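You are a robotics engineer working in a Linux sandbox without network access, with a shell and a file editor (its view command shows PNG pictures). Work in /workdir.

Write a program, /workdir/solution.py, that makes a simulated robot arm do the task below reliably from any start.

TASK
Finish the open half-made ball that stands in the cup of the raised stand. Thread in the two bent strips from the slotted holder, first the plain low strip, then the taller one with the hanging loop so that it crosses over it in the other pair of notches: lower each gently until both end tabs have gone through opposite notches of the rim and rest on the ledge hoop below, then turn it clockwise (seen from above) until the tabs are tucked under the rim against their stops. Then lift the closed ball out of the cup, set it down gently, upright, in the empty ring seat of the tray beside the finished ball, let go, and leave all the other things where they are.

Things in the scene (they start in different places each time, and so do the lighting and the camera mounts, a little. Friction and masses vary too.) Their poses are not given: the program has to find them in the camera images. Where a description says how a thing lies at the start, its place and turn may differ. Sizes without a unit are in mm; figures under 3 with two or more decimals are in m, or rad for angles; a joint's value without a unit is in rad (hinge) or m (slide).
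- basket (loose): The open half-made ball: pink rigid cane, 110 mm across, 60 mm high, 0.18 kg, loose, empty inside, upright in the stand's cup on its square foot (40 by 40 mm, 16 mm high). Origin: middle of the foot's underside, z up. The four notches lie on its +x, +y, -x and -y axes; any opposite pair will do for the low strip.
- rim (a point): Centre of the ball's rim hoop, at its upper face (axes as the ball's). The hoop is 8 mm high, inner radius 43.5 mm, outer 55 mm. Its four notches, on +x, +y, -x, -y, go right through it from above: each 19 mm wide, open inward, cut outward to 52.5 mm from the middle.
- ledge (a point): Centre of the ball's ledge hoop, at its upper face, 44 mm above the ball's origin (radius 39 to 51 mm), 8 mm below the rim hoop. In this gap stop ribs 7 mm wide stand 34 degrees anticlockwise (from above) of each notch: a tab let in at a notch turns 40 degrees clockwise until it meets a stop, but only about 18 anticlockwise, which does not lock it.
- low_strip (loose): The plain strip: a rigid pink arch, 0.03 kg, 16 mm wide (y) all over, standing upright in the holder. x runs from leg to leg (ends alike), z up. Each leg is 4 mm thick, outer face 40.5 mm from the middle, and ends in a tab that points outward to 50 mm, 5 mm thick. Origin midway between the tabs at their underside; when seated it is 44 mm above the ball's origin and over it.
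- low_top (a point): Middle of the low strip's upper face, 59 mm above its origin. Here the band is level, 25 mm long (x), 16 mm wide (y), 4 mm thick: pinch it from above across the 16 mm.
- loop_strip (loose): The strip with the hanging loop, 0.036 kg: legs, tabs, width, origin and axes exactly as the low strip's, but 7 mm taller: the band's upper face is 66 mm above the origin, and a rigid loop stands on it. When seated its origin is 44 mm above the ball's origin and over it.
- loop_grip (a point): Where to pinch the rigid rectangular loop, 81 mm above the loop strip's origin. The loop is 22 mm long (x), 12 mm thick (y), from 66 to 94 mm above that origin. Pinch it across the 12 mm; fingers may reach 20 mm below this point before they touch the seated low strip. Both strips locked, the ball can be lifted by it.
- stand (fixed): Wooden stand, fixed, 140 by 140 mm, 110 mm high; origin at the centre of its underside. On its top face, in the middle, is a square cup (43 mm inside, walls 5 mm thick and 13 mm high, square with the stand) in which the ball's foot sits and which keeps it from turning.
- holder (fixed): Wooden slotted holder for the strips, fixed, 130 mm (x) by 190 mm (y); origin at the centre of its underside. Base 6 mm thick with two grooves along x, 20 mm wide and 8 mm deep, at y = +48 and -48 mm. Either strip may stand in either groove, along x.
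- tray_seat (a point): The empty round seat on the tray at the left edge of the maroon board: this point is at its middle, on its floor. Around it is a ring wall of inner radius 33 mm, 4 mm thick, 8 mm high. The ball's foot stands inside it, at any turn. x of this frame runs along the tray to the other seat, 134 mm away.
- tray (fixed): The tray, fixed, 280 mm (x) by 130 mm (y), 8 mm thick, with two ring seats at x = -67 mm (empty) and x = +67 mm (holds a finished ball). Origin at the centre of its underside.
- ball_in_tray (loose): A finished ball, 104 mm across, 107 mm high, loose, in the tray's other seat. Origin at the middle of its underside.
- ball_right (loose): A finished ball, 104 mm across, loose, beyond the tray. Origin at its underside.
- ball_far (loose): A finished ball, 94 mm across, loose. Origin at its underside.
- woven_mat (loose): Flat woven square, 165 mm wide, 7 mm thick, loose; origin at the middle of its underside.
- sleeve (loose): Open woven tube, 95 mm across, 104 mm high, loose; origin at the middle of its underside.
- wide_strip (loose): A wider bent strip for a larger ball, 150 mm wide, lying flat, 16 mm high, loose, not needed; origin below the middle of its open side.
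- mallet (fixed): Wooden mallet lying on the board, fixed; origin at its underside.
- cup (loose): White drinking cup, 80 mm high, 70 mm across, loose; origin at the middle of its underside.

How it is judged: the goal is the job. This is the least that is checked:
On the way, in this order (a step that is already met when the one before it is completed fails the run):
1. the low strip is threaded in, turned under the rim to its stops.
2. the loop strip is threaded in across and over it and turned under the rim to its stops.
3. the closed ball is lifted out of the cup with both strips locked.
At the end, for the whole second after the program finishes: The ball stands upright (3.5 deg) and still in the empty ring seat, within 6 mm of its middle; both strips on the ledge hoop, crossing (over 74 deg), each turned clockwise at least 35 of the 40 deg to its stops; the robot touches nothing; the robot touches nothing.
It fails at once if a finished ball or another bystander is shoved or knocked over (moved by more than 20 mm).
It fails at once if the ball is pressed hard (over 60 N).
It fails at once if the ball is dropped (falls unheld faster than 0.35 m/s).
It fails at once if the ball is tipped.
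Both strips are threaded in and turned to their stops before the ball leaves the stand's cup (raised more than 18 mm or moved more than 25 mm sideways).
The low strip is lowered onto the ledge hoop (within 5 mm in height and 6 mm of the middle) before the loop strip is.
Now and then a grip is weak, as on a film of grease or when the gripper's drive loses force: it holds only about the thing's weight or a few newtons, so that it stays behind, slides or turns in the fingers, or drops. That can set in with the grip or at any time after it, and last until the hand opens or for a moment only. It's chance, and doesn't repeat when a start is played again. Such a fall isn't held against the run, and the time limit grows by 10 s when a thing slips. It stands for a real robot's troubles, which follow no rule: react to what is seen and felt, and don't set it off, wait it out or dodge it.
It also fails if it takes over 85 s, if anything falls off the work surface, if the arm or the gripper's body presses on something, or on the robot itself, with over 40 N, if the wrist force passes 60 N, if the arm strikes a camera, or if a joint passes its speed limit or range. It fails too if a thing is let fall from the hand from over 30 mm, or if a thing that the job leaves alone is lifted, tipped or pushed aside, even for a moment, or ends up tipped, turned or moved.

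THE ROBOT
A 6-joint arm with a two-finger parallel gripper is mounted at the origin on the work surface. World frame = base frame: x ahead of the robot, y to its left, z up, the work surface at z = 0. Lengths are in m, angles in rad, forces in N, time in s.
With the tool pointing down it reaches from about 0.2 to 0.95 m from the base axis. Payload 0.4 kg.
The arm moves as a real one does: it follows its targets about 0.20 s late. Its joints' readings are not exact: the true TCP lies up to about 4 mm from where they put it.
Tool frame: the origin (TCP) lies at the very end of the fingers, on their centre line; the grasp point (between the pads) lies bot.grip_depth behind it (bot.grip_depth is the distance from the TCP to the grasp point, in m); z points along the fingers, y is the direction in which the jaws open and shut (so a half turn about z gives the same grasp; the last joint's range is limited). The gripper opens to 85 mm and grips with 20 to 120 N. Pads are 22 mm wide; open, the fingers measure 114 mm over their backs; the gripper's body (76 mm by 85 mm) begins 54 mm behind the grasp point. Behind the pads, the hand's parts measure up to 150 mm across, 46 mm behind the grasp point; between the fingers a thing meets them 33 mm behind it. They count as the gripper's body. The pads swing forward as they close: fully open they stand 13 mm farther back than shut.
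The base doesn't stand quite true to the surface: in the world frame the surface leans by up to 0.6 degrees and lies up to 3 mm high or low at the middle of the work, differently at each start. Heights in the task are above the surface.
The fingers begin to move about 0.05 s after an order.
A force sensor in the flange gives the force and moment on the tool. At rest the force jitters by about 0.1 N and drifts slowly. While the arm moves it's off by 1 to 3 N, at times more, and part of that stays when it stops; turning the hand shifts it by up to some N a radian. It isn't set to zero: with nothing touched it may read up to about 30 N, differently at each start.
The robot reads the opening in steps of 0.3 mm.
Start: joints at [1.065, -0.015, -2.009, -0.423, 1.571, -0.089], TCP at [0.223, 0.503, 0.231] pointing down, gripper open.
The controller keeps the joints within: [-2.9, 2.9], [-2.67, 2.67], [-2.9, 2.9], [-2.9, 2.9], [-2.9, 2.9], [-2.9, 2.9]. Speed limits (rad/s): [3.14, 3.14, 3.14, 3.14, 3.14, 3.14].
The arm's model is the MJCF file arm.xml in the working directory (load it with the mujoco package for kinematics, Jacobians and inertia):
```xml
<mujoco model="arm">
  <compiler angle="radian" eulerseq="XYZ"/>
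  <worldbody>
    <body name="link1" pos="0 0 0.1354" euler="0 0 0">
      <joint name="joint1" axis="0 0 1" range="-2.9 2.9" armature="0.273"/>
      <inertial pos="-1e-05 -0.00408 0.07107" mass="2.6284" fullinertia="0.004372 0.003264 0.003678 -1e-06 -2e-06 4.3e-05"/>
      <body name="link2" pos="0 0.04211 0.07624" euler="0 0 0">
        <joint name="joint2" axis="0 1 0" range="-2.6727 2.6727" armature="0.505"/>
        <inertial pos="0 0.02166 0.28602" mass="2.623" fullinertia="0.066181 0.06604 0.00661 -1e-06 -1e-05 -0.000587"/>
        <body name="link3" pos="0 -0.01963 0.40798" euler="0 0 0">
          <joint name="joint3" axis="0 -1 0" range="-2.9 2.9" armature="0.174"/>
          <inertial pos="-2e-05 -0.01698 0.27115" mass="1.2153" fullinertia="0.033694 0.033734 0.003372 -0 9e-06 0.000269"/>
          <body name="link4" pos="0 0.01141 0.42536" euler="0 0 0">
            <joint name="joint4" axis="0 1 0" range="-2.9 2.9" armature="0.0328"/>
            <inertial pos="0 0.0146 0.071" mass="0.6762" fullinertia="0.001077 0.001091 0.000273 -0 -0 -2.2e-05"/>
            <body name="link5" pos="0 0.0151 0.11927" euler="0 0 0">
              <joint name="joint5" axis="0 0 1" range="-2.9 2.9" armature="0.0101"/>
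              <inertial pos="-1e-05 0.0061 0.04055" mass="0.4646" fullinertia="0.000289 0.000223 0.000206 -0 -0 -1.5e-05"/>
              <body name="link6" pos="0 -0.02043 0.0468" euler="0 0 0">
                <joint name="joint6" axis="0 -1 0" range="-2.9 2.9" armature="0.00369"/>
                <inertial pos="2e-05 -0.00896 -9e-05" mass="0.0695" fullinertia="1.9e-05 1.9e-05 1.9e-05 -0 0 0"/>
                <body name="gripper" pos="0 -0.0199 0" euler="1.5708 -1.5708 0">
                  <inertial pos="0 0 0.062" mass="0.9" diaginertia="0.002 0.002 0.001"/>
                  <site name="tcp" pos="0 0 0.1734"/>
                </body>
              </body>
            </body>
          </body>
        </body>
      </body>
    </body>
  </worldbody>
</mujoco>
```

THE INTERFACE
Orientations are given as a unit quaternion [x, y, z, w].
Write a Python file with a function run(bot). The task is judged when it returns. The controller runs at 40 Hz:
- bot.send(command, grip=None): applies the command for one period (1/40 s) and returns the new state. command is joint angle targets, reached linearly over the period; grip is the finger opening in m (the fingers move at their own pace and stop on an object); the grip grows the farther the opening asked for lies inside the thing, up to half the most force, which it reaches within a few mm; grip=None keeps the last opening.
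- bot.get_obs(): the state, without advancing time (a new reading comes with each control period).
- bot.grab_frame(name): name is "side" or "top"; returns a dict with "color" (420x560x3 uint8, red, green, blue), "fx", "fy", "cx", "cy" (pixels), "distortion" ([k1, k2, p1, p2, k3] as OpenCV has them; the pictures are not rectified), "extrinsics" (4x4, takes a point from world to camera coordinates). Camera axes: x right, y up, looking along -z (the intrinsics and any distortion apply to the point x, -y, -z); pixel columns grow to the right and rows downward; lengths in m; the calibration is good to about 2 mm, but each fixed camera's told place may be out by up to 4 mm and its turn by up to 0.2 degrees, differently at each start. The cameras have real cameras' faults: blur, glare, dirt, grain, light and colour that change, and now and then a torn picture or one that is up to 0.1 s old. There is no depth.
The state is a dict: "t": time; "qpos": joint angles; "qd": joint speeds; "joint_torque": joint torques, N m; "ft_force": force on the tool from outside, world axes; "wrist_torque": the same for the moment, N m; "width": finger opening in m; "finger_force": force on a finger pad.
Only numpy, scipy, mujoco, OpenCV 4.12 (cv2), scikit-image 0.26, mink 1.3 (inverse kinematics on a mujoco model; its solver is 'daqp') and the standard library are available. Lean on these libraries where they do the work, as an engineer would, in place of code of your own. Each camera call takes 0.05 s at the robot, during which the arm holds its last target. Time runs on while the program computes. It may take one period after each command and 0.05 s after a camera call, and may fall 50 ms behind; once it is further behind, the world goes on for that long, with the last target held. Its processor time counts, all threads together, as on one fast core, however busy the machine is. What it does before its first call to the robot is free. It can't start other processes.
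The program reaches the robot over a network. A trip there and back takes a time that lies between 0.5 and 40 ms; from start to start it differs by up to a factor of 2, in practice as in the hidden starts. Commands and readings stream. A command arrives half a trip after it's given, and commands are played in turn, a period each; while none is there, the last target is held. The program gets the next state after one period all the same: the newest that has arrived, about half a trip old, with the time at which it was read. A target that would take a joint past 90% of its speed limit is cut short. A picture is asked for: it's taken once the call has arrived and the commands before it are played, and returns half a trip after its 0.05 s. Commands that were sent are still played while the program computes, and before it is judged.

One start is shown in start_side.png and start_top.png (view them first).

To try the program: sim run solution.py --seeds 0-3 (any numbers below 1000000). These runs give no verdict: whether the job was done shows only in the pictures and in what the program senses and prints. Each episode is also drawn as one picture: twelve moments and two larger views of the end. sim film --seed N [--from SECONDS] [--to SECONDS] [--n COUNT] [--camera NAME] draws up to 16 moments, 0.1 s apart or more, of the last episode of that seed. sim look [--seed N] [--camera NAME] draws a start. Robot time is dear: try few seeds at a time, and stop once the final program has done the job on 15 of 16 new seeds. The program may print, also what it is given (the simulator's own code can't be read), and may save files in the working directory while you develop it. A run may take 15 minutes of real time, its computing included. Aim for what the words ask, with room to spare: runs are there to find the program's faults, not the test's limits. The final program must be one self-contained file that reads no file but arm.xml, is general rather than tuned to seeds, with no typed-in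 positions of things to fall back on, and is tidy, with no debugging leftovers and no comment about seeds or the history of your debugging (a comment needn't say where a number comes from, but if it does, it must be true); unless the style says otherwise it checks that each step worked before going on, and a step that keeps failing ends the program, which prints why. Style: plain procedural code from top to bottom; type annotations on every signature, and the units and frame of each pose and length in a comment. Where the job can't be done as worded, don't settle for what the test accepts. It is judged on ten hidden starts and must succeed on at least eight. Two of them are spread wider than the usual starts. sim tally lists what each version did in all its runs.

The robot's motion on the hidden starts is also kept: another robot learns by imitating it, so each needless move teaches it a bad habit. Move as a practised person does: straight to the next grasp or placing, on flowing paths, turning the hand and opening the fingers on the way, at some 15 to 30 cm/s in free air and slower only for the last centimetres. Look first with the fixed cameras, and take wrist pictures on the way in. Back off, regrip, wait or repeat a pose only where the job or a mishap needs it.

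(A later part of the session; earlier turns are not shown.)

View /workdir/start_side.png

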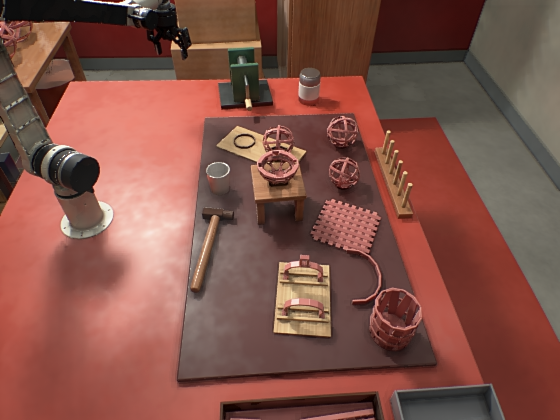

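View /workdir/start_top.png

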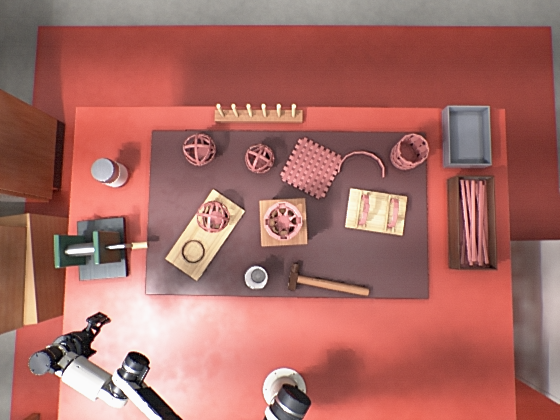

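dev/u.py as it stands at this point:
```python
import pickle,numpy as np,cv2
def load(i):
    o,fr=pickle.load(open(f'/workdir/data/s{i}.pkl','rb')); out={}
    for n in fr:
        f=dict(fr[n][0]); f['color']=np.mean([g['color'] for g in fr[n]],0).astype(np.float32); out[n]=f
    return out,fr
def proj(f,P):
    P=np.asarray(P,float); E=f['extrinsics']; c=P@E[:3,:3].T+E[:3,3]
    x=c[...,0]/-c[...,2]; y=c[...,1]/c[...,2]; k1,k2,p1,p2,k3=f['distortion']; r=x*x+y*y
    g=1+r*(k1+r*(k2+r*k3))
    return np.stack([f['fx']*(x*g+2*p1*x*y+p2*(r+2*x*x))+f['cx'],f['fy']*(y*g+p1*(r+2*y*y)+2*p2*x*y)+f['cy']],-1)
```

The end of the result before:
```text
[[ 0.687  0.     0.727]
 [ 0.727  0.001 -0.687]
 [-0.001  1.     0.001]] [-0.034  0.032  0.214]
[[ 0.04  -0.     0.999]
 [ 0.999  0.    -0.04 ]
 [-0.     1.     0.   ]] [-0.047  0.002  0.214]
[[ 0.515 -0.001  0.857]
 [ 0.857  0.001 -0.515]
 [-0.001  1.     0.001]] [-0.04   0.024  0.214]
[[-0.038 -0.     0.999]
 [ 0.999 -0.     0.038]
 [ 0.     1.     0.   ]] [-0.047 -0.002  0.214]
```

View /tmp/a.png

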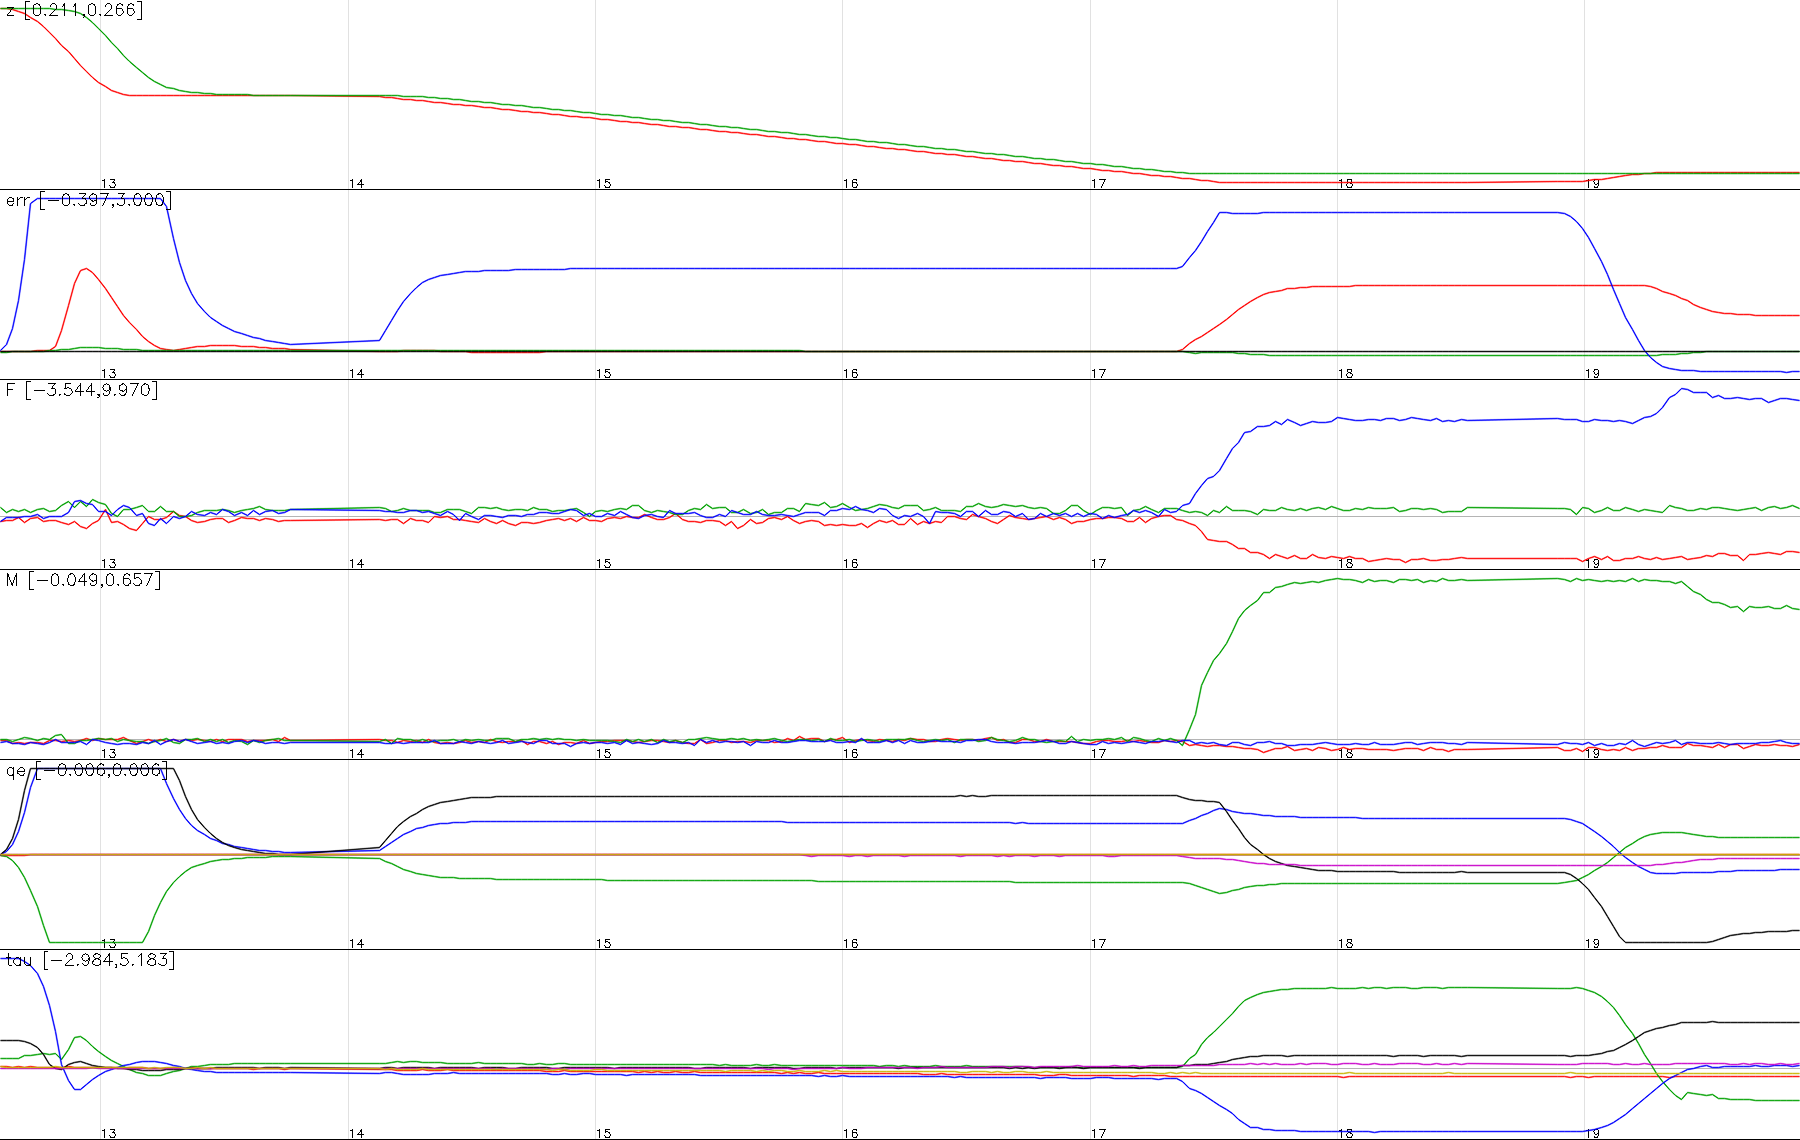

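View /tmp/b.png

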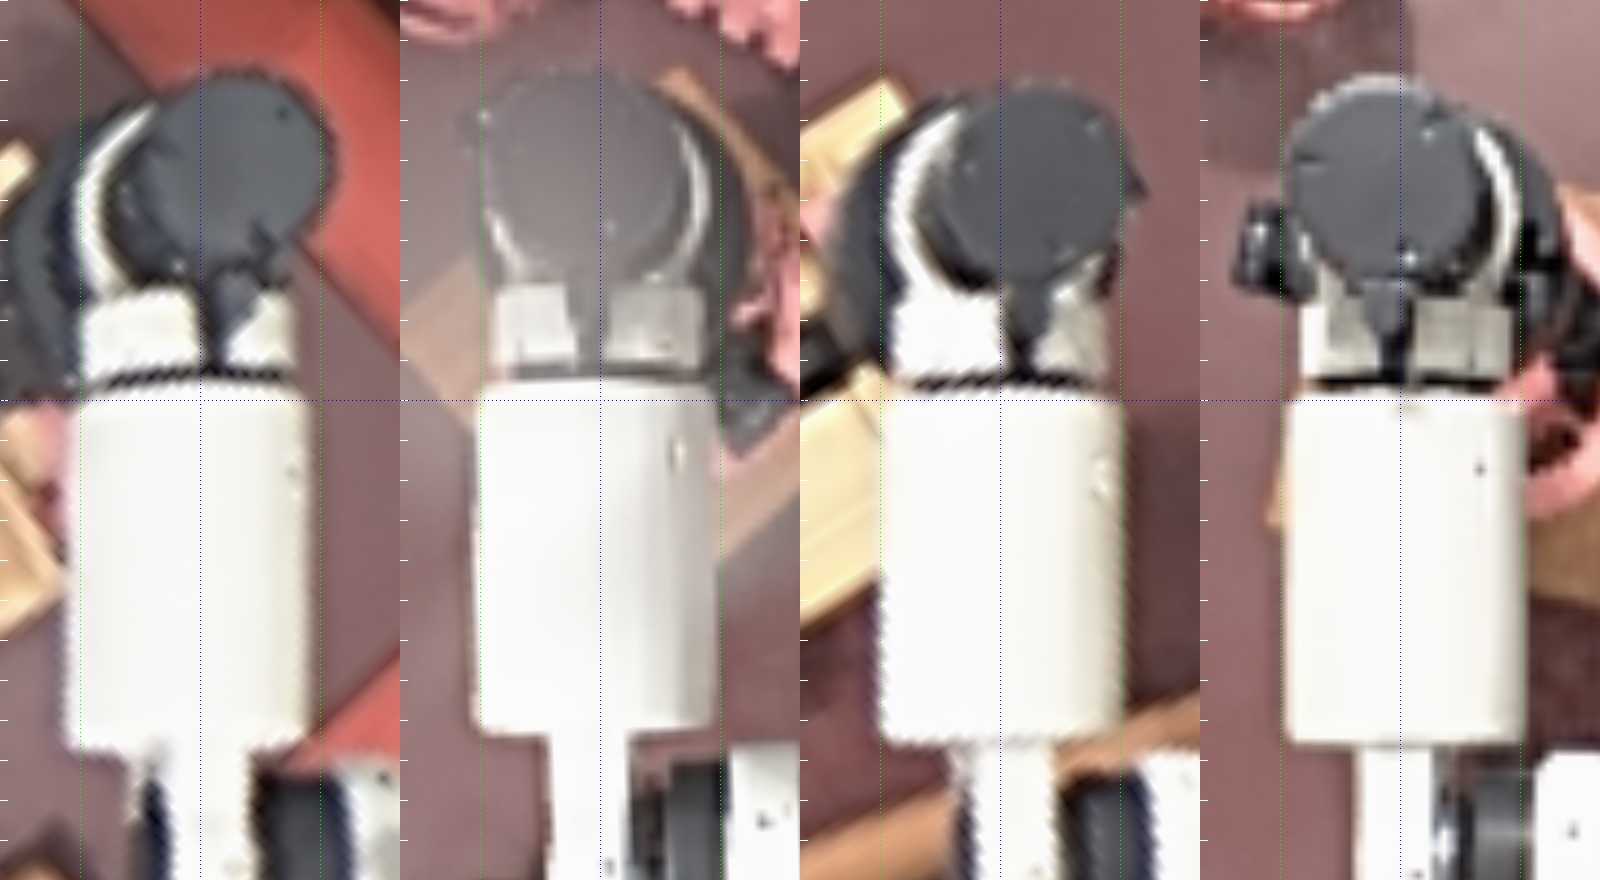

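```bash
cd /workdir; cat > solution.py <<'E'
"""Close the half-made cane ball with its two strips and set it in the tray's empty seat.

Units are m, rad, N, N m and s. A *pose* is [x, y, z, yaw] in the world frame: an upright thing's
origin and its turn about z, or the TCP with the fingers down and the tool's x axis at that yaw.
"""
from dataclasses import dataclass, field
from typing import Any, Callable, Sequence

import cv2
import mujoco
import numpy as np
from scipy.spatial.transform import Rotation

Array = np.ndarray
Frame = dict[str, Any]

DT = 1 / 40  # s, control period
BOARD_TOP = 0.012  # m above the work surface; the maroon board's thickness, measured by touch

# Heights in m above the board.
GROOVE_FLOOR = 0.006
STAND_TOP = 0.110
LEDGE = STAND_TOP + 0.044
RIM = STAND_TOP + 0.060
SEAT_FLOOR = 0.008

# Sizes in m, along the thing's own x and y.
HOLDER_SIZE = (0.130, 0.190)
STAND_SIZE = (0.140, 0.140)
GROOVE_Y = 0.048

LOCK_TURN = np.radians(40.0)  # rad, from a notch to its stop
CUP_PLAY = np.radians(4.5)  # rad that the 40 mm foot turns each way in the 43 mm cup
OPENING = 0.042  # m between the pads, to go round a strip

# The plan view in which things are searched for: a square patch of the world xy plane.
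PLAN_MIDDLE = np.array([0.55, 0.0])  # m, the middle of the arm's reach
PLAN_CELL = 0.004  # m
PLAN_CELLS = 300


@dataclass(frozen=True)
class Strip:
    """A strip's dimensions, in m in its own frame."""
    name: str
    arch: tuple[tuple[float, float], ...]  # (x, z) of half the band's centre line, fitted to pictures
    has_loop: bool
    tcp_height: float  # of the fingertips when it is held
    grip_width: float


LOW = Strip("low strip", ((0.0385, 0), (0.0385, 0.017), (0.044, 0.025), (0.042, 0.039),
                          (0.031, 0.050), (0.0125, 0.057), (0, 0.057)), False, 0.042, 0.016)
LOOP = Strip("loop strip", ((0.0385, 0), (0.0385, 0.017), (0.046, 0.027), (0.044, 0.043),
                            (0.032, 0.056), (0.0125, 0.064), (0, 0.064)), True, 0.073, 0.012)


@dataclass
class Arm:
    """The robot, its kinematic model and what was last sent to and read from it."""
    bot: Any
    model: Any
    data: Any
    obs: dict[str, Any]
    joints: Array  # rad, last target
    target: Array  # pose of the TCP, last target
    wrenches: list[Array] = field(default_factory=list)  # [N, N m] readings, tool axes
    zero: Array = field(default_factory=lambda: np.zeros(6))  # the reading with nothing touched


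class Failure(Exception):
    """A step kept failing; the message says which and why."""


# ---------------------------------------------------------------- geometry

def rot_z(yaw: float) -> Array:
    """Rotation matrix of yaw (rad) about z."""
    c, s = np.cos(yaw), np.sin(yaw)
    return np.array([[c, -s, 0.0], [s, c, 0.0], [0.0, 0.0, 1.0]])


def moved(pose: Array, x: float = 0.0, y: float = 0.0, z: float = 0.0, yaw: float = 0.0) -> Array:
    """The pose shifted along its own axes (m), then turned (rad)."""
    return pose + np.r_[rot_z(pose[3]) @ [x, y, z], yaw]


def placed(points: Array, pose: Array) -> Array:
    """Points (m) of a thing's own frame, in the world frame."""
    return points @ rot_z(pose[3]).T + pose[:3]


def nearest_turn(yaw: float, near: float, period: float) -> float:
    """Of the angles yaw + k * period, the one closest to near (all rad)."""
    return yaw + period * round((near - yaw) / period)


# ---------------------------------------------------------------- vision

def look(bot: Any, camera: str, count: int = 3) -> Frame:
    """The median of several pictures, which removes a torn one and some of the grain."""
    frames = [bot.grab_frame(camera) for _ in range(count)]
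    color = np.sort([frame["color"] for frame in frames], axis=0)[count // 2]
    return {**frames[0], "color": color.astype(np.float32)}


def project(frame: Frame, points: Array) -> Array:
    """Pixel (column, row) of world points (m)."""
    cam = points @ frame["extrinsics"][:3, :3].T + frame["extrinsics"][:3, 3]
    x, y = -cam[..., 0] / cam[..., 2], cam[..., 1] / cam[..., 2]
    k1, k2, p1, p2, k3 = frame["distortion"]
    r2 = x * x + y * y
    radial = 1 + r2 * (k1 + r2 * (k2 + r2 * k3))
    return np.stack([frame["fx"] * (x * radial + 2 * p1 * x * y + p2 * (r2 + 2 * x * x)) + frame["cx"],
                     frame["fy"] * (y * radial + p1 * (r2 + 2 * y * y) + 2 * p2 * x * y) + frame["cy"]], -1)


def sample(frame: Frame, pixels: Array) -> Array:
    """Colours at a two-dimensional array of pixel positions."""
    return cv2.remap(frame["color"], pixels.astype(np.float32), None, cv2.INTER_LINEAR,
                     borderMode=cv2.BORDER_REPLICATE)


def plan_points(height: float) -> Array:
    """World points (m) of the plan view's cells, at a height (m) above the board."""
    steps = (np.arange(PLAN_CELLS) - (PLAN_CELLS - 1) / 2) * PLAN_CELL
    x, y = np.meshgrid(steps + PLAN_MIDDLE[0], steps + PLAN_MIDDLE[1])
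    return np.dstack([x, y, np.full_like(x, BOARD_TOP + height)])


def plan_gradients(frame: Frame, height: float) -> Array:
    """Plan view at a height (m) above the board of the direction (length <= 1) in which the picture
    gets more like wood: brighter and yellower. Directions hardly depend on the lighting."""
    plan = cv2.GaussianBlur(sample(frame, project(frame, plan_points(height))), (0, 0), 1.0)
    directions = np.zeros((PLAN_CELLS, PLAN_CELLS, 2), np.float32)
    for channel, grain in ((plan[..., 1], 2.0), (plan[..., 1] - plan[..., 2], 1.0)):
        slope = np.dstack([cv2.Sobel(channel, -1, 1, 0), cv2.Sobel(channel, -1, 0, 1)]) / 8
        directions += 0.5 * slope / np.sqrt((slope ** 2).sum(-1, keepdims=True) + grain ** 2)
    return directions


def find_plate(directions: Array, size: tuple[float, float], name: str) -> Array:
    """Rough pose, on the board, of the wooden rectangle of this size (m) in a plan view."""
    a, b = (round(side / 2 / PLAN_CELL) for side in size)
    centre = (PLAN_CELLS - 1) / 2
    best, pose = -np.inf, np.zeros(4)
    for degrees in range(-90, 90 if a != b else 0, 3):
        warp = cv2.getRotationMatrix2D((centre, centre), degrees, 1)
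        turned = cv2.transform(cv2.warpAffine(directions, warp, directions.shape[:2]), warp[:, :2])
        across_x = cv2.blur(turned[..., 0], (1, 2 * b + 1))
        across_y = cv2.blur(turned[..., 1], (2 * a + 1, 1))
        sides = np.array([across_x[b:-b, :-2 * a], -across_x[b:-b, 2 * a:],
                          across_y[:-2 * b, a:-a], -across_y[2 * b:, a:-a]])
        _, score, _, cell = cv2.minMaxLoc(sides.mean(0) + sides.min(0))
        if score > best:
            xy = PLAN_MIDDLE + warp[:, :2].T @ (np.add(cell, (a, b)) - centre) * PLAN_CELL
            best, pose = score, np.r_[xy, BOARD_TOP, np.radians(degrees)]
    if best < 0.5:
        raise Failure(f"the {name} is not to be seen")
    return pose


def find_seat(frame: Frame, directions: Array) -> Array:
    """World xy (m) of the empty seat: a thin dark ring of 35 mm radius on light wood."""
    x, y = np.meshgrid(*[np.arange(-12, 13) * PLAN_CELL] * 2)
    radius = np.hypot(x, y) + 1e-9
    profile = (radius - 0.035) * np.exp(-0.5 * ((radius - 0.035) / 0.004) ** 2)
    profile /= np.abs(profile).sum()
    score = sum(cv2.filter2D(directions[..., k], -1, profile * axis / radius) for k, axis in enumerate((x, y)))
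    _, best, _, (column, row) = cv2.minMaxLoc(score)
    if best < 0.2:
        raise Failure("the empty seat is not to be seen")
    middle = plan_points(SEAT_FLOOR + 0.004)[row, column]
    shifts = np.c_[np.mgrid[-8:9, -8:9].reshape(2, -1).T * 0.0005, np.zeros(17 * 17)]
    ring = circle_edges(0.035, 0.0)[0]
    brightness = sample(frame, project(frame, middle + shifts[:, None] + ring)).sum((1, 2))
    return (middle + shifts[brightness.argmin()])[:2]


def rectangle_edges(size: tuple[float, float], height: float) -> tuple[Array, Array]:
    """Points (m, own frame) round a level rectangle, and their anticlockwise tangents."""
    points, tangents = [], []
    for side in range(4):
        turn, half = rot_z(side * np.pi / 2), size[1 - side % 2] / 2 - 0.006
        for y in np.linspace(-half, half, 28):
            points.append(turn @ [size[side % 2] / 2, y, height])
            tangents.append(turn[:, 1])
    return np.array(points), np.array(tangents)


def circle_edges(radius: float, height: float) -> tuple[Array, Array]:
    """Points (m, own frame) round a level circle, and their anticlockwise tangents."""
    angle = np.linspace(0, 2 * np.pi, 48, endpoint=False)
    return (np.c_[radius * np.cos(angle), radius * np.sin(angle), np.full_like(angle, height)],
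            np.c_[-np.sin(angle), np.cos(angle), np.zeros_like(angle)])


def fit_edges(frame: Frame, edges: tuple[Array, Array], pose: Array, reaches: Sequence[float],
              free: Sequence[int] = (0, 1, 3)) -> Array:
    """Adjust the free entries of a pose until the thing's outline lies on the picture's edges, which
    are sought within each of the reaches (pixels) in turn. Glare may swell the outline."""
    points, tangents = edges
    pose = pose.copy()
    for reach in reaches:
        pixels = project(frame, placed(points, pose))
        along = project(frame, placed(points + 1e-3 * tangents, pose)) - pixels
        along /= np.linalg.norm(along, axis=1, keepdims=True)
        normal = along[:, ::-1] * [1, -1]
        steps = np.arange(-reach - 1, reach + 1.01, 0.25)
        lines = pixels[:, None] + normal[:, None] * steps[:, None]
        colors = sum(sample(frame, lines + k * along[:, None]) for k in (-1, 0, 1)) / 3
        contrast, steps = np.linalg.norm(colors[:, 4:] - colors[:, :-4], axis=-1), steps[2:-2]
        peak = np.argmax(contrast * np.exp(-0.35 * (steps / reach) ** 2), axis=1)
        strength = contrast[np.arange(len(peak)), peak]
        crest = np.maximum(contrast - 0.6 * strength[:, None], 0) * (np.abs(steps - steps[peak, None]) <= 1) + 1e-9
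        distance = crest @ steps / crest.sum(1)
        nudged = [project(frame, placed(points, pose + 1e-4 * np.eye(4)[k])) for k in free]
        jacobian = np.column_stack([((n - pixels) * normal).sum(1) / 1e-4 for n in nudged] + [np.ones(len(points))])
        change = np.zeros(len(free) + 1)
        for _ in range(8):
            misfit = (distance - jacobian @ change) / (0.25 * reach)
            weight = np.sqrt(strength / (strength + 20) / (1 + misfit ** 2))
            change = np.linalg.lstsq(jacobian * weight[:, None], distance * weight, rcond=None)[0]
        pose[list(free)] += change[:-1]
    return pose


def strip_boxes(strip: Strip) -> Array:
    """The strip as boxes of eight corners each (m, own frame)."""
    bars = [(a, b, 0.004, 0.016) for a, b in zip(strip.arch, strip.arch[1:])]
    bars.append(((0.0365, 0.0025), (0.050, 0.0025), 0.005, 0.016))
    if strip.has_loop:
        bars += [((0.0095, 0.066), (0.0095, 0.094), 0.003, 0.012), ((0, 0.0925), (0.011, 0.0925), 0.003, 0.012)]
    boxes = []
    for a, b, thickness, width in bars:
        along = np.subtract(b, a)
        out = along[::-1] * [-1, 1] * thickness / 2 / np.linalg.norm(along)
        boxes.append([[x, y, z] for x, z in (a + out, a - out, b + out, b - out) for y in (-width / 2, width / 2)])
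    return np.concatenate([boxes, np.multiply(boxes, [-1, 1, 1])])


def outline_scores(frame: Frame, candidates: Array) -> Array:
    """For each candidate (boxes, m, world frame), how well colour alone tells the pixels inside its
    outline from those around it: the share (0 to 1) of the outline's variance that colour explains."""
    pixels = project(frame, candidates)
    low = np.floor(pixels.min((0, 1, 2))).astype(int) - 3
    columns, rows = np.ceil(pixels.max((0, 1, 2))).astype(int) + 4 - low
    colors = sample(frame, np.dstack(np.meshgrid(np.arange(columns), np.arange(rows))) + low).reshape(-1, 3)
    colors = (colors - colors.mean(0)).astype(float)
    first, second = np.triu_indices(3)
    features = np.c_[colors, colors[:, first] * colors[:, second]]
    basis = np.linalg.qr(features - features.mean(0))[0]
    scores = []
    for boxes in np.round(((pixels - low + 0.5) * 4 - 0.5) * 16).astype(np.int32):
        mask = np.zeros((4 * rows, 4 * columns), np.uint8)
        for box in boxes:
            cv2.fillConvexPoly(mask, cv2.convexHull(box), 255, cv2.LINE_8, 4)
        mask = cv2.resize(mask, (columns, rows), interpolation=cv2.INTER_AREA).astype(np.float32)
        mask = cv2.GaussianBlur(mask, (0, 0), 0.6).ravel()
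        mask -= mask.mean()
        scores.append(((mask @ basis) ** 2).sum() / (mask @ mask))
    return np.array(scores)


def peak_at(positions: Array, scores: Array) -> float:
    """Where the scores peak, between the positions at which they were taken."""
    k = int(np.clip(scores.argmax(), 1, len(scores) - 2))
    a, b, _ = np.polyfit(positions[k - 1:k + 2], scores[k - 1:k + 2], 2)
    return float(np.clip(-b / (2 * a), positions[k - 1], positions[k + 1]) if a < 0 else positions[scores.argmax()])


def find_strips(top: Frame, side: Frame, holder: Array) -> tuple[Array, Array]:
    """Poses of the low and the loop strip in the holder, whose pose is as the top camera has it."""
    holder_side = fit_edges(side, rectangle_edges(HOLDER_SIZE, GROOVE_FLOOR), holder, (5, 4, 3, 2, 1.5))
    xs, ys = np.linspace(-0.009, 0.009, 7), np.array([-0.002, 0.0, 0.002])
    scores = {}
    for groove in (GROOVE_Y, -GROOVE_Y):
        total = np.zeros((2, len(xs)))
        for frame, pose in ((top, holder), (side, holder_side)):
            poses = [moved(pose, x, groove + y, GROOVE_FLOOR) for x in xs for y in ys]
            loop = strip_boxes(LOOP)
            low = np.resize(strip_boxes(LOW), loop.shape)
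            candidates = np.array([placed(boxes, p) for boxes in (low, loop) for p in poses])
            total += outline_scores(frame, candidates).reshape(2, len(xs), len(ys)).max(2)
        scores[groove] = total
    low_groove = max(scores, key=lambda g: scores[g][0].max() + scores[-g][1].max())
    print('strips', [scores[g].max(1).round(2) for g in scores], low_groove, peak_at(xs, scores[low_groove][0]), peak_at(xs, scores[-low_groove][1]))
    return (moved(holder, peak_at(xs, scores[low_groove][0]), low_groove, GROOVE_FLOOR),
            moved(holder, peak_at(xs, scores[-low_groove][1]), -low_groove, GROOVE_FLOOR))


def survey(top: Frame, side: Frame) -> tuple[Array, Array, Array, Array]:
    """Poses of the low strip, the loop strip and the ledge's centre, and the seat's xy (m, world)."""
    directions = plan_gradients(top, GROOVE_FLOOR + 0.004)
    seat = find_seat(top, directions)
    directions[np.linalg.norm(plan_points(0)[..., :2] - seat, axis=-1) < 0.12] = 0
    holder = find_plate(directions, HOLDER_SIZE, "holder")
    holder = fit_edges(top, rectangle_edges(HOLDER_SIZE, GROOVE_FLOOR), holder, (3, 2, 1.5))
    stand = find_plate(plan_gradients(top, STAND_TOP), STAND_SIZE, "stand")
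    stand = fit_edges(top, rectangle_edges(STAND_SIZE, STAND_TOP), stand, (3, 2, 1.5))
    ball = fit_edges(top, circle_edges(0.055, RIM), stand, (1.5, 1, 1), free=(0, 1))
    print('ball-stand', (ball - stand)[:2] * 1e3)
    return *find_strips(top, side, holder), moved((stand + ball) / 2, z=LEDGE), seat


def camera_offset(arm: Arm) -> Array:
    """What to add to a pose seen by the top camera to get it in the arm's own readings ([x, y, 0, 0],
    m, world axes), from where that camera sees the white barrel of the wrist. The arm must be still."""
    radius, rear, front = 0.0295, -0.085, 0.001  # m, along joint 5's axis from link 5; from pictures
    top = look(arm.bot, "top")
    arm.obs = arm.bot.get_obs()
    tcp_pose(arm)
    link = arm.data.body("link5")
    axis = link.xmat.reshape(3, 3)[:, 2]
    barrel = np.r_[link.xpos, np.arctan2(axis[1], axis[0])]
    _, eye_y, eye_z = (np.linalg.inv(top["extrinsics"])[:3, 3] - barrel[:3]) @ rot_z(barrel[3])
    facing = np.arctan2(eye_y, eye_z)
    points, tangents = [], []
    for sign in (1, -1):
        flank = facing + sign * np.arccos(radius / np.hypot(eye_y, eye_z))
        for x in np.linspace(rear + 0.006, front - 0.008, 20):
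            points.append([x, radius * np.sin(flank), radius * np.cos(flank)])
            tangents.append([-sign, 0, 0])
        for x, way, angles in ((front, 1, np.linspace(0.3, 0.8, 6)), (rear, -1, np.linspace(0.55, 0.95, 6))):
            for angle in facing + sign * angles:
                points.append([x, radius * np.sin(angle), radius * np.cos(angle)])
                tangents.append([0, way * np.cos(angle), -way * np.sin(angle)])
    return barrel - fit_edges(top, (np.array(points), np.array(tangents)), barrel, (4, 3, 2, 1.5), free=(0, 1))


# ---------------------------------------------------------------- motion

def forward(arm: Arm, joints: Array) -> tuple[Array, Array]:
    """The TCP's position (m) and rotation matrix in the world frame."""
    arm.data.qpos[:] = joints
    mujoco.mj_kinematics(arm.model, arm.data)
    return arm.data.site("tcp").xpos.copy(), arm.data.site("tcp").xmat.reshape(3, 3).copy()


def tcp_pose(arm: Arm) -> Array:
    """The TCP's pose by the latest joint readings."""
    position, axes = forward(arm, arm.obs["qpos"])
    return np.r_[position, nearest_turn(np.arctan2(axes[1, 0], axes[0, 0]), arm.target[3], 2 * np.pi)]


def command(arm: Arm, pose: Array, grip: float | None = None) -> None:
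    """Aim the TCP at a pose near the last one for one period; grip is the opening in m."""
    wanted = rot_z(pose[3]) @ np.diag([1.0, -1.0, -1.0])
    jacobian = np.zeros((6, 6))
    for _ in range(3):
        position, axes = forward(arm, arm.joints)
        mujoco.mj_comPos(arm.model, arm.data)
        mujoco.mj_jacSite(arm.model, arm.data, jacobian[:3], jacobian[3:], arm.model.site("tcp").id)
        error = np.r_[pose[:3] - position, Rotation.from_matrix(wanted @ axes.T).as_rotvec()]
        arm.joints = arm.joints + np.linalg.solve(jacobian, error)
    arm.target = pose.copy()
    arm.obs = arm.bot.send(arm.joints, grip)
    axes = rot_z(tcp_pose(arm)[3])
    arm.wrenches.append(np.r_[arm.obs["ft_force"] @ axes, arm.obs["wrist_torque"] @ axes])


def hold(arm: Arm, seconds: float, grip: float | None = None) -> None:
    """Keep the last target."""
    for _ in range(round(seconds / DT)):
        command(arm, arm.target, grip)


def tare(arm: Arm) -> None:
    """Take the last few force readings for zero."""
    arm.zero = np.mean(arm.wrenches[-6:], axis=0)


def wrench(arm: Arm, count: int = 2) -> Array:
    """Force (N) and moment (N m) on the tool over the last readings: tool x, across the jaws, up."""
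    return np.mean(arm.wrenches[-count:], axis=0) - arm.zero


def glide(arm: Arm, legs: Sequence[tuple[Array, float]], grip: float | None = None,
          stop: Callable[[], bool] | None = None, blend: float = 0.45) -> bool:
    """Move through (TCP pose, speed in m/s) legs without halting, the corners rounded over blend
    seconds. Returns whether stop cut the move short."""
    poses, times = [arm.target], [0.0]
    for pose, speed in legs:
        step = pose - poses[-1]
        times.append(times[-1] + max(np.linalg.norm(step[:3]) / speed, abs(step[3]) / 1.5, DT))
        poses.append(pose)
    window = np.hanning(round(blend / DT) + 2)
    clock = np.arange(-len(window) + 3, times[-1] / DT + len(window)) * DT
    path = [np.convolve(np.interp(clock, times, axis), window / window.sum(), "valid") for axis in np.transpose(poses)]
    for pose in np.transpose(path):
        command(arm, pose, grip)
        if stop is not None and stop():
            return True
    return False


# ---------------------------------------------------------------- the job

def holding(arm: Arm, strip: Strip) -> bool:
    """Whether the fingers stand at the strip's thickness."""
    return abs(arm.obs["width"] - strip.grip_width) < 0.004


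def lower(arm: Arm, floor: float, speed: float) -> bool:
    """Go straight down (m/s) until something is touched (True) or the TCP is at height floor (m)."""
    while arm.target[2] > floor:
        command(arm, moved(arm.target, z=-speed * DT))
        if wrench(arm)[2] > 2.5:
            return True
    return False


def find_notches(arm: Arm, centre: Array) -> bool:
    """With the tabs resting on the rim, slide them about until they drop; centre is the TCP's pose
    at which they were expected to."""
    rim = tcp_pose(arm)[2]
    pressed = np.r_[centre[:2], rim - 0.002, centre[3]]
    glide(arm, [(pressed, 0.02)], blend=0.1)
    hold(arm, 0.2)
    print('rim', rim, wrench(arm, 5).round(3))
    sweeps = [(0, 5), (0, -6), (3.5, -6), (3.5, 8), (-3.5, 8), (-3.5, -8), (0, -10), (0, 10)]
    return glide(arm, [(moved(pressed, x * 1e-3, y * 1e-3), 0.012) for x, y in sweeps],
                 stop=lambda: tcp_pose(arm)[2] < rim - 0.0012, blend=0.15)


def thread(arm: Arm, strip: Strip, seated: Array) -> None:
    """Lower the held strip through the notches onto the ledge; seated is the TCP's pose expected there."""
    tare(arm)
    glide(arm, [(moved(seated, z=0.022), 0.03)], blend=0.15)
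    for _ in range(4):
        if not lower(arm, seated[2] - 0.012, 0.018):
            raise Failure("nothing touched")
        here = tcp_pose(arm)
        print('touch', ((here - seated) * 1e3).round(1), wrench(arm).round(2), arm.obs['t'])
        if here[2] < seated[2] + 0.007:
            return
        if not find_notches(arm, seated):
            break
        here = tcp_pose(arm)
        print('dropped', ((here - seated) * 1e3).round(1))
        command(arm, np.r_[here[:2], arm.target[2:]])
        hold(arm, 0.1)
    raise Failure("no notches")


def twist(arm: Arm, off_centre: float, expected: float) -> None:
    """Turn the seated strip clockwise to its stops."""
    start = np.r_[arm.target[:2], tcp_pose(arm)[2] + 0.001, arm.target[3]]
    pivot = moved(start, x=off_centre)
    glide(arm, [(start, 0.03)], blend=0.1)
    turned, rate = 0.0, 0.0
    while turned < expected + np.radians(12):
        rate = min(rate + 3.0 * DT, 0.8, max(0.15, 3.0 * (expected - turned)))
        turned += rate * DT
        command(arm, moved(moved(pivot, yaw=-turned), x=-off_centre))
        if wrench(arm)[5] > 0.25:
            break
    print('twist', np.degrees([turned, start[3] - tcp_pose(arm)[3]]).round(1), wrench(arm).round(2), arm.obs['t'])


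def run(bot: Any) -> None:
    cv2.setNumThreads(1)
    model = mujoco.MjModel.from_xml_path("arm.xml")
    obs = bot.get_obs()
    arm = Arm(bot, model, mujoco.MjData(model), obs, np.array(obs["qpos"]), np.zeros(4))
    arm.target = tcp_pose(arm)
    low, loop, ledge, seat = survey(look(bot, "top"), look(bot, "side"))
    print('survey', low, loop, ledge, seat, bot.get_obs()['t'])
    off_h = np.zeros(4)
    for strip, pose in ((LOW, low), (LOOP, loop)):
        grasp = moved(pose, z=strip.tcp_height)
        clear = BOARD_TOP + RIM + (0.035 if strip is LOW else 0.065)
        away = grasp[:2] - ledge[:2]
        gate = np.r_[ledge[:2] + away / np.linalg.norm(away) * 0.11, clear, grasp[3]]
        above = moved(grasp, z=0.06)
        if strip is LOW:
            legs = [(np.r_[(arm.target[:2] + grasp[:2] * 2) / 3, 0.23, grasp[3]], 0.28)]
        else:
            legs = [(np.r_[arm.target[:2], clear, arm.target[3]], 0.15), (gate * [1, 1, 1, 0] + [0, 0, 0, (arm.target[3] + grasp[3]) / 2], 0.25)]
        glide(arm, legs + [(above + off_h, 0.25), (grasp + off_h, 0.12)], OPENING)
        hold(arm, 0.2)
        if strip is LOW:
            off_h = camera_offset(arm)
            print('off_h', off_h * 1e3)
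            glide(arm, [(grasp + off_h, 0.04)], blend=0.15)
        hold(arm, 0.4, 0.0)
        print('grip', arm.obs['width'], arm.obs['finger_force'], arm.obs['t'])
        if strip is LOW:
            ledge[3] = nearest_turn(ledge[3], grasp[3], np.pi / 2)
            off_s = off_h
        else:
            ledge[3] = nearest_turn(ledge[3] - CUP_PLAY + np.pi / 2, grasp[3] + 0.2, np.pi)
        seated = moved(ledge, z=strip.tcp_height)
        gate[2:] = clear + strip.tcp_height, (grasp[3] + 3 * seated[3]) / 4
        glide(arm, [(moved(arm.target, z=0.02), 0.1), (moved(arm.target, z=0.10), 0.25), (gate, 0.25), (np.r_[(seated + off_s)[:2], gate[2], seated[3]], 0.22),
                    (moved(seated + off_s, z=0.027), 0.1)])
        hold(arm, 0.25)
        new = camera_offset(arm)
        print('off_s', new * 1e3)
        if strip is LOW:
            off_s = new
        thread(arm, strip, seated + off_s)
        ledge[2] = tcp_pose(arm)[2] - strip.tcp_height
        twist(arm, 0.0, LOCK_TURN + (CUP_PLAY if strip is LOW else 0))
        hold(arm, 0.15)
        print('end', ((tcp_pose(arm) - seated - off_s) * [1e3, 1e3, 1e3, 57.3]).round(1), wrench(arm).round(2), arm.obs['width'], arm.obs['finger_force'])
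        glide(arm, [(np.r_[arm.target[:3], tcp_pose(arm)[3] + 0.01], 0.03)], blend=0.1)
        if strip is LOW:
            hold(arm, 0.25, OPENING)
    down = np.r_[seat + off_s[:2], arm.target[2] - STAND_TOP + SEAT_FLOOR, arm.target[3]]
    up = moved(arm.target, z=0.04)
    glide(arm, [(moved(arm.target, z=0.015), 0.05), (up, 0.15), (np.r_[down[:2], up[2:]], 0.2), (moved(down, z=0.04), 0.2), (moved(down, z=0.016), 0.06)])
    hold(arm, 0.15)
    print('carry', wrench(arm, 5).round(2), arm.obs['width'])
    tare(arm)
    while arm.target[2] > down[2] - 0.012 and wrench(arm)[2] < 4:
        command(arm, moved(arm.target, z=-0.02 * DT))
    print('down', ((tcp_pose(arm) - down) * 1e3).round(1), wrench(arm).round(2))
    glide(arm, [(tcp_pose(arm), 0.03)], blend=0.1)
    hold(arm, 0.3, OPENING)
    glide(arm, [(moved(arm.target, z=0.07), 0.15)])
E
cat > dev/wrap.py <<'E'

import pickle as _pk, builtins as _bi, zlib as _zl
_run=run
class _Bot:
    def __init__(s,b): s.b=b; s.log=[]; s.frames=[]; s.grip_depth=b.grip_depth; s.lines=[]
    def get_obs(s): return s.b.get_obs()
    def send(s,q,grip=None):
        o=s.b.send(q,grip); s.log.append(dict(o,qc=np.array(q),grip=grip)); return o
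    def grab_frame(s,n):
        f=s.b.grab_frame(n); s.frames.append((n,s.b.get_obs(),f)); return f
def run(bot):
    np.set_printoptions(precision=4,suppress=True,linewidth=200)
    b=_Bot(bot)
    try:
        _run(b)
    except Exception as e:
        import traceback; print('EXC',traceback.format_exc()[-600:])
    for n in ('top','side'): b.grab_frame(n)
    key='%d'%abs(b.frames[0][2]['extrinsics'][0,3]*1e7)
    print('LOG',key)
    _pk.dump((b.log,b.frames),open(f'data/r_{key}.pkl','wb'))
E
cat > dev/go.sh <<'E'
#!/bin/bash
cd /workdir; cat solution.py $2 dev/wrap.py > dev/devrun.py; sim run dev/devrun.py --seeds $1 | tee dev/last.txt
awk '/^seed [0-9]+:/{s=$2; sub(":","",s)} /LOG/{print s,$2}' dev/last.txt | while read s k; do mv data/r_$k.pkl data/run$s.pkl; done
E
chmod +x dev/go.sh; cd dev; cat > t6.py <<'E'
import sys,time; sys.path.insert(0,'..')
from solution import *
from u import load
np.set_printoptions(precision=2,suppress=True,linewidth=200); cv2.setNumThreads(1)
for i in range(20):
    _,fr=load(i); F={n:{**fr[n][0],'color':np.median([f['color'] for f in fr[n][:3]],0).astype(np.float32)} for n in fr}
    t=time.time(); r=survey(F['top'],F['side']); print(i,r[3]*1e3,r[2]*[1e3,1e3,1e3,57.3],round(time.time()-t,2))
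E
OMP_NUM_THREADS=1 python t6.py
```

```text
ball-stand [1.31 0.21]
strips [array([1.41, 1.65]), array([1.58, 1.33])] -0.048 -0.0009056843398067183 -0.0019589438992108155
0 [425. 337.] [532.92 142.42 166.   -52.86] 0.33
ball-stand [ 0.76 -0.54]
strips [array([1.71, 1.46]), array([1.59, 1.82])] 0.048 0.002197840048631422 0.002793725930976548
1 [420.5 287. ] [582.72  25.14 166.   -50.81] 0.31
ball-stand [1.36 0.44]
strips [array([1.29, 1.57]), array([1.59, 1.36])] -0.048 -0.0008946793997713423 0.004119662074874474
2 [402. 297.] [634.51  78.47 166.   -47.88] 0.32
ball-stand [ 0.16 -0.69]
strips [array([1.35, 1.47]), array([1.3 , 1.14])] -0.048 0.0015145020011786735 0.0011390972329766266
3 [ 71.5 498. ] [560.21  36.34 166.   -31.79] 0.32
ball-stand [-1.    0.12]
strips [array([1.56, 1.79]), array([1.79, 1.52])] -0.048 -0.0003803876660267225 -0.0021385603559303497
4 [429.5 296.5] [523.09  72.53 166.   -85.84] 0.33
ball-stand [-0.1  -0.57]
strips [array([1.58, 1.39]), array([1.66, 1.77])] 0.048 0.003504967610533513 -0.000514163092253005
5 [422.5 314. ] [544.37   6.8  166.   -29.63] 0.33
ball-stand [ 0.79 -0.07]
strips [array([1.65, 1.47]), array([1.54, 1.67])] 0.048 -0.0027354036912084203 -0.0021928943732990426
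6 [435.  353.5] [528.43  -5.51 166.   -82.13] 0.33
ball-stand [-0.53 -0.37]
strips [array([1.32, 1.56]), array([1.41, 1.29])] -0.048 -0.0019188012473100073 0.00363611897059371
7 [418.5 310.5] [581.7   70.6  166.   -10.91] 0.32
ball-stand [ 1.27 -0.11]
strips [array([1.3 , 1.08]), array([1.14, 1.38])] 0.048 -0.0025196786153295226 -0.004374205380814107
8 [620.  391.5] [608.54  50.63 166.   -56.37] 0.32
ball-stand [0.65 0.04]
strips [array([1.36, 1.67]), array([1.64, 1.4 ])] -0.048 -0.0024477578391054215 -0.0019692492304233997
9 [456.5 291.5] [497.63  22.1  166.   -69.78] 0.33
ball-stand [ 0.97 -0.8 ]
strips [array([1.42, 1.75]), array([1.75, 1.52])] -0.048 8.442321643557221e-05 -0.0030101127069105736
10 [449.5 287. ] [567.37 -65.44 166.   -28.03] 0.32
ball-stand [0.59 0.77]
strips [array([0.52, 0.45]), array([0.6 , 0.72])] 0.048 -0.0054663638972249524 -0.004347294146704748
11 [ 71. 490.] [527.7   20.42 166.   -66.  ] 0.29
ball-stand [-0.47  0.32]
strips [array([1.54, 1.35]), array([1.44, 1.76])] 0.048 -0.00015807126233288157 -0.003009251335916463
12 [452.5 310. ] [583.6  138.14 166.   -86.33] 0.31
ball-stand [ 0.88 -0.5 ]
strips [array([1.83, 1.6 ]), array([1.54, 1.8 ])] 0.048 -0.003531662747328805 -0.003751338766604707
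13 [420. 307.] [568.71 102.76 166.   -46.28] 0.31
ball-stand [-0.53  0.53]
strips [array([1.23, 1.36]), array([1.25, 1.12])] -0.048 0.001177833748953979 -0.0034274374372401245
14 [408.5 386.5] [525.71  59.65 166.   -40.58] 0.3
ball-stand [ 0.15 -0.34]
strips [array([1.51, 1.75]), array([1.67, 1.43])] -0.048 0.0016613816257159129 -0.0022612263929956927
15 [406.5 256.5] [609.51  48.37 166.   -73.58] 0.34
ball-stand [0.45 1.27]
strips [array([1.71, 1.49]), array([1.48, 1.74])] 0.048 0.0010061949969497842 -0.0028267829977192942
16 [466.5 294. ] [577.56  11.67 166.   -30.51] 0.35
ball-stand [ 0.16 -0.54]
strips [array([1.43, 1.71]), array([1.67, 1.4 ])] -0.048 -0.003707143912295331 0.0004727026585784698
17 [ 756. -382.] [501.17  78.99 166.    -6.86] 0.36
ball-stand [-0.39 -0.29]
strips [array([1.55, 1.83]), array([1.81, 1.56])] -0.048 -0.0006741994675014451 -0.00040340219718461767
18 [442.5 286. ] [543.28 -35.57 166.   -63.73] 0.34
ball-stand [-0.33  0.06]
strips [array([0.68, 0.55]), array([0.72, 0.79])] 0.048 -9.057691416464655e-05 0.0024801022840229767
19 [ 75. 497.] [539.73 -56.73 166.   -26.88] 0.34
```

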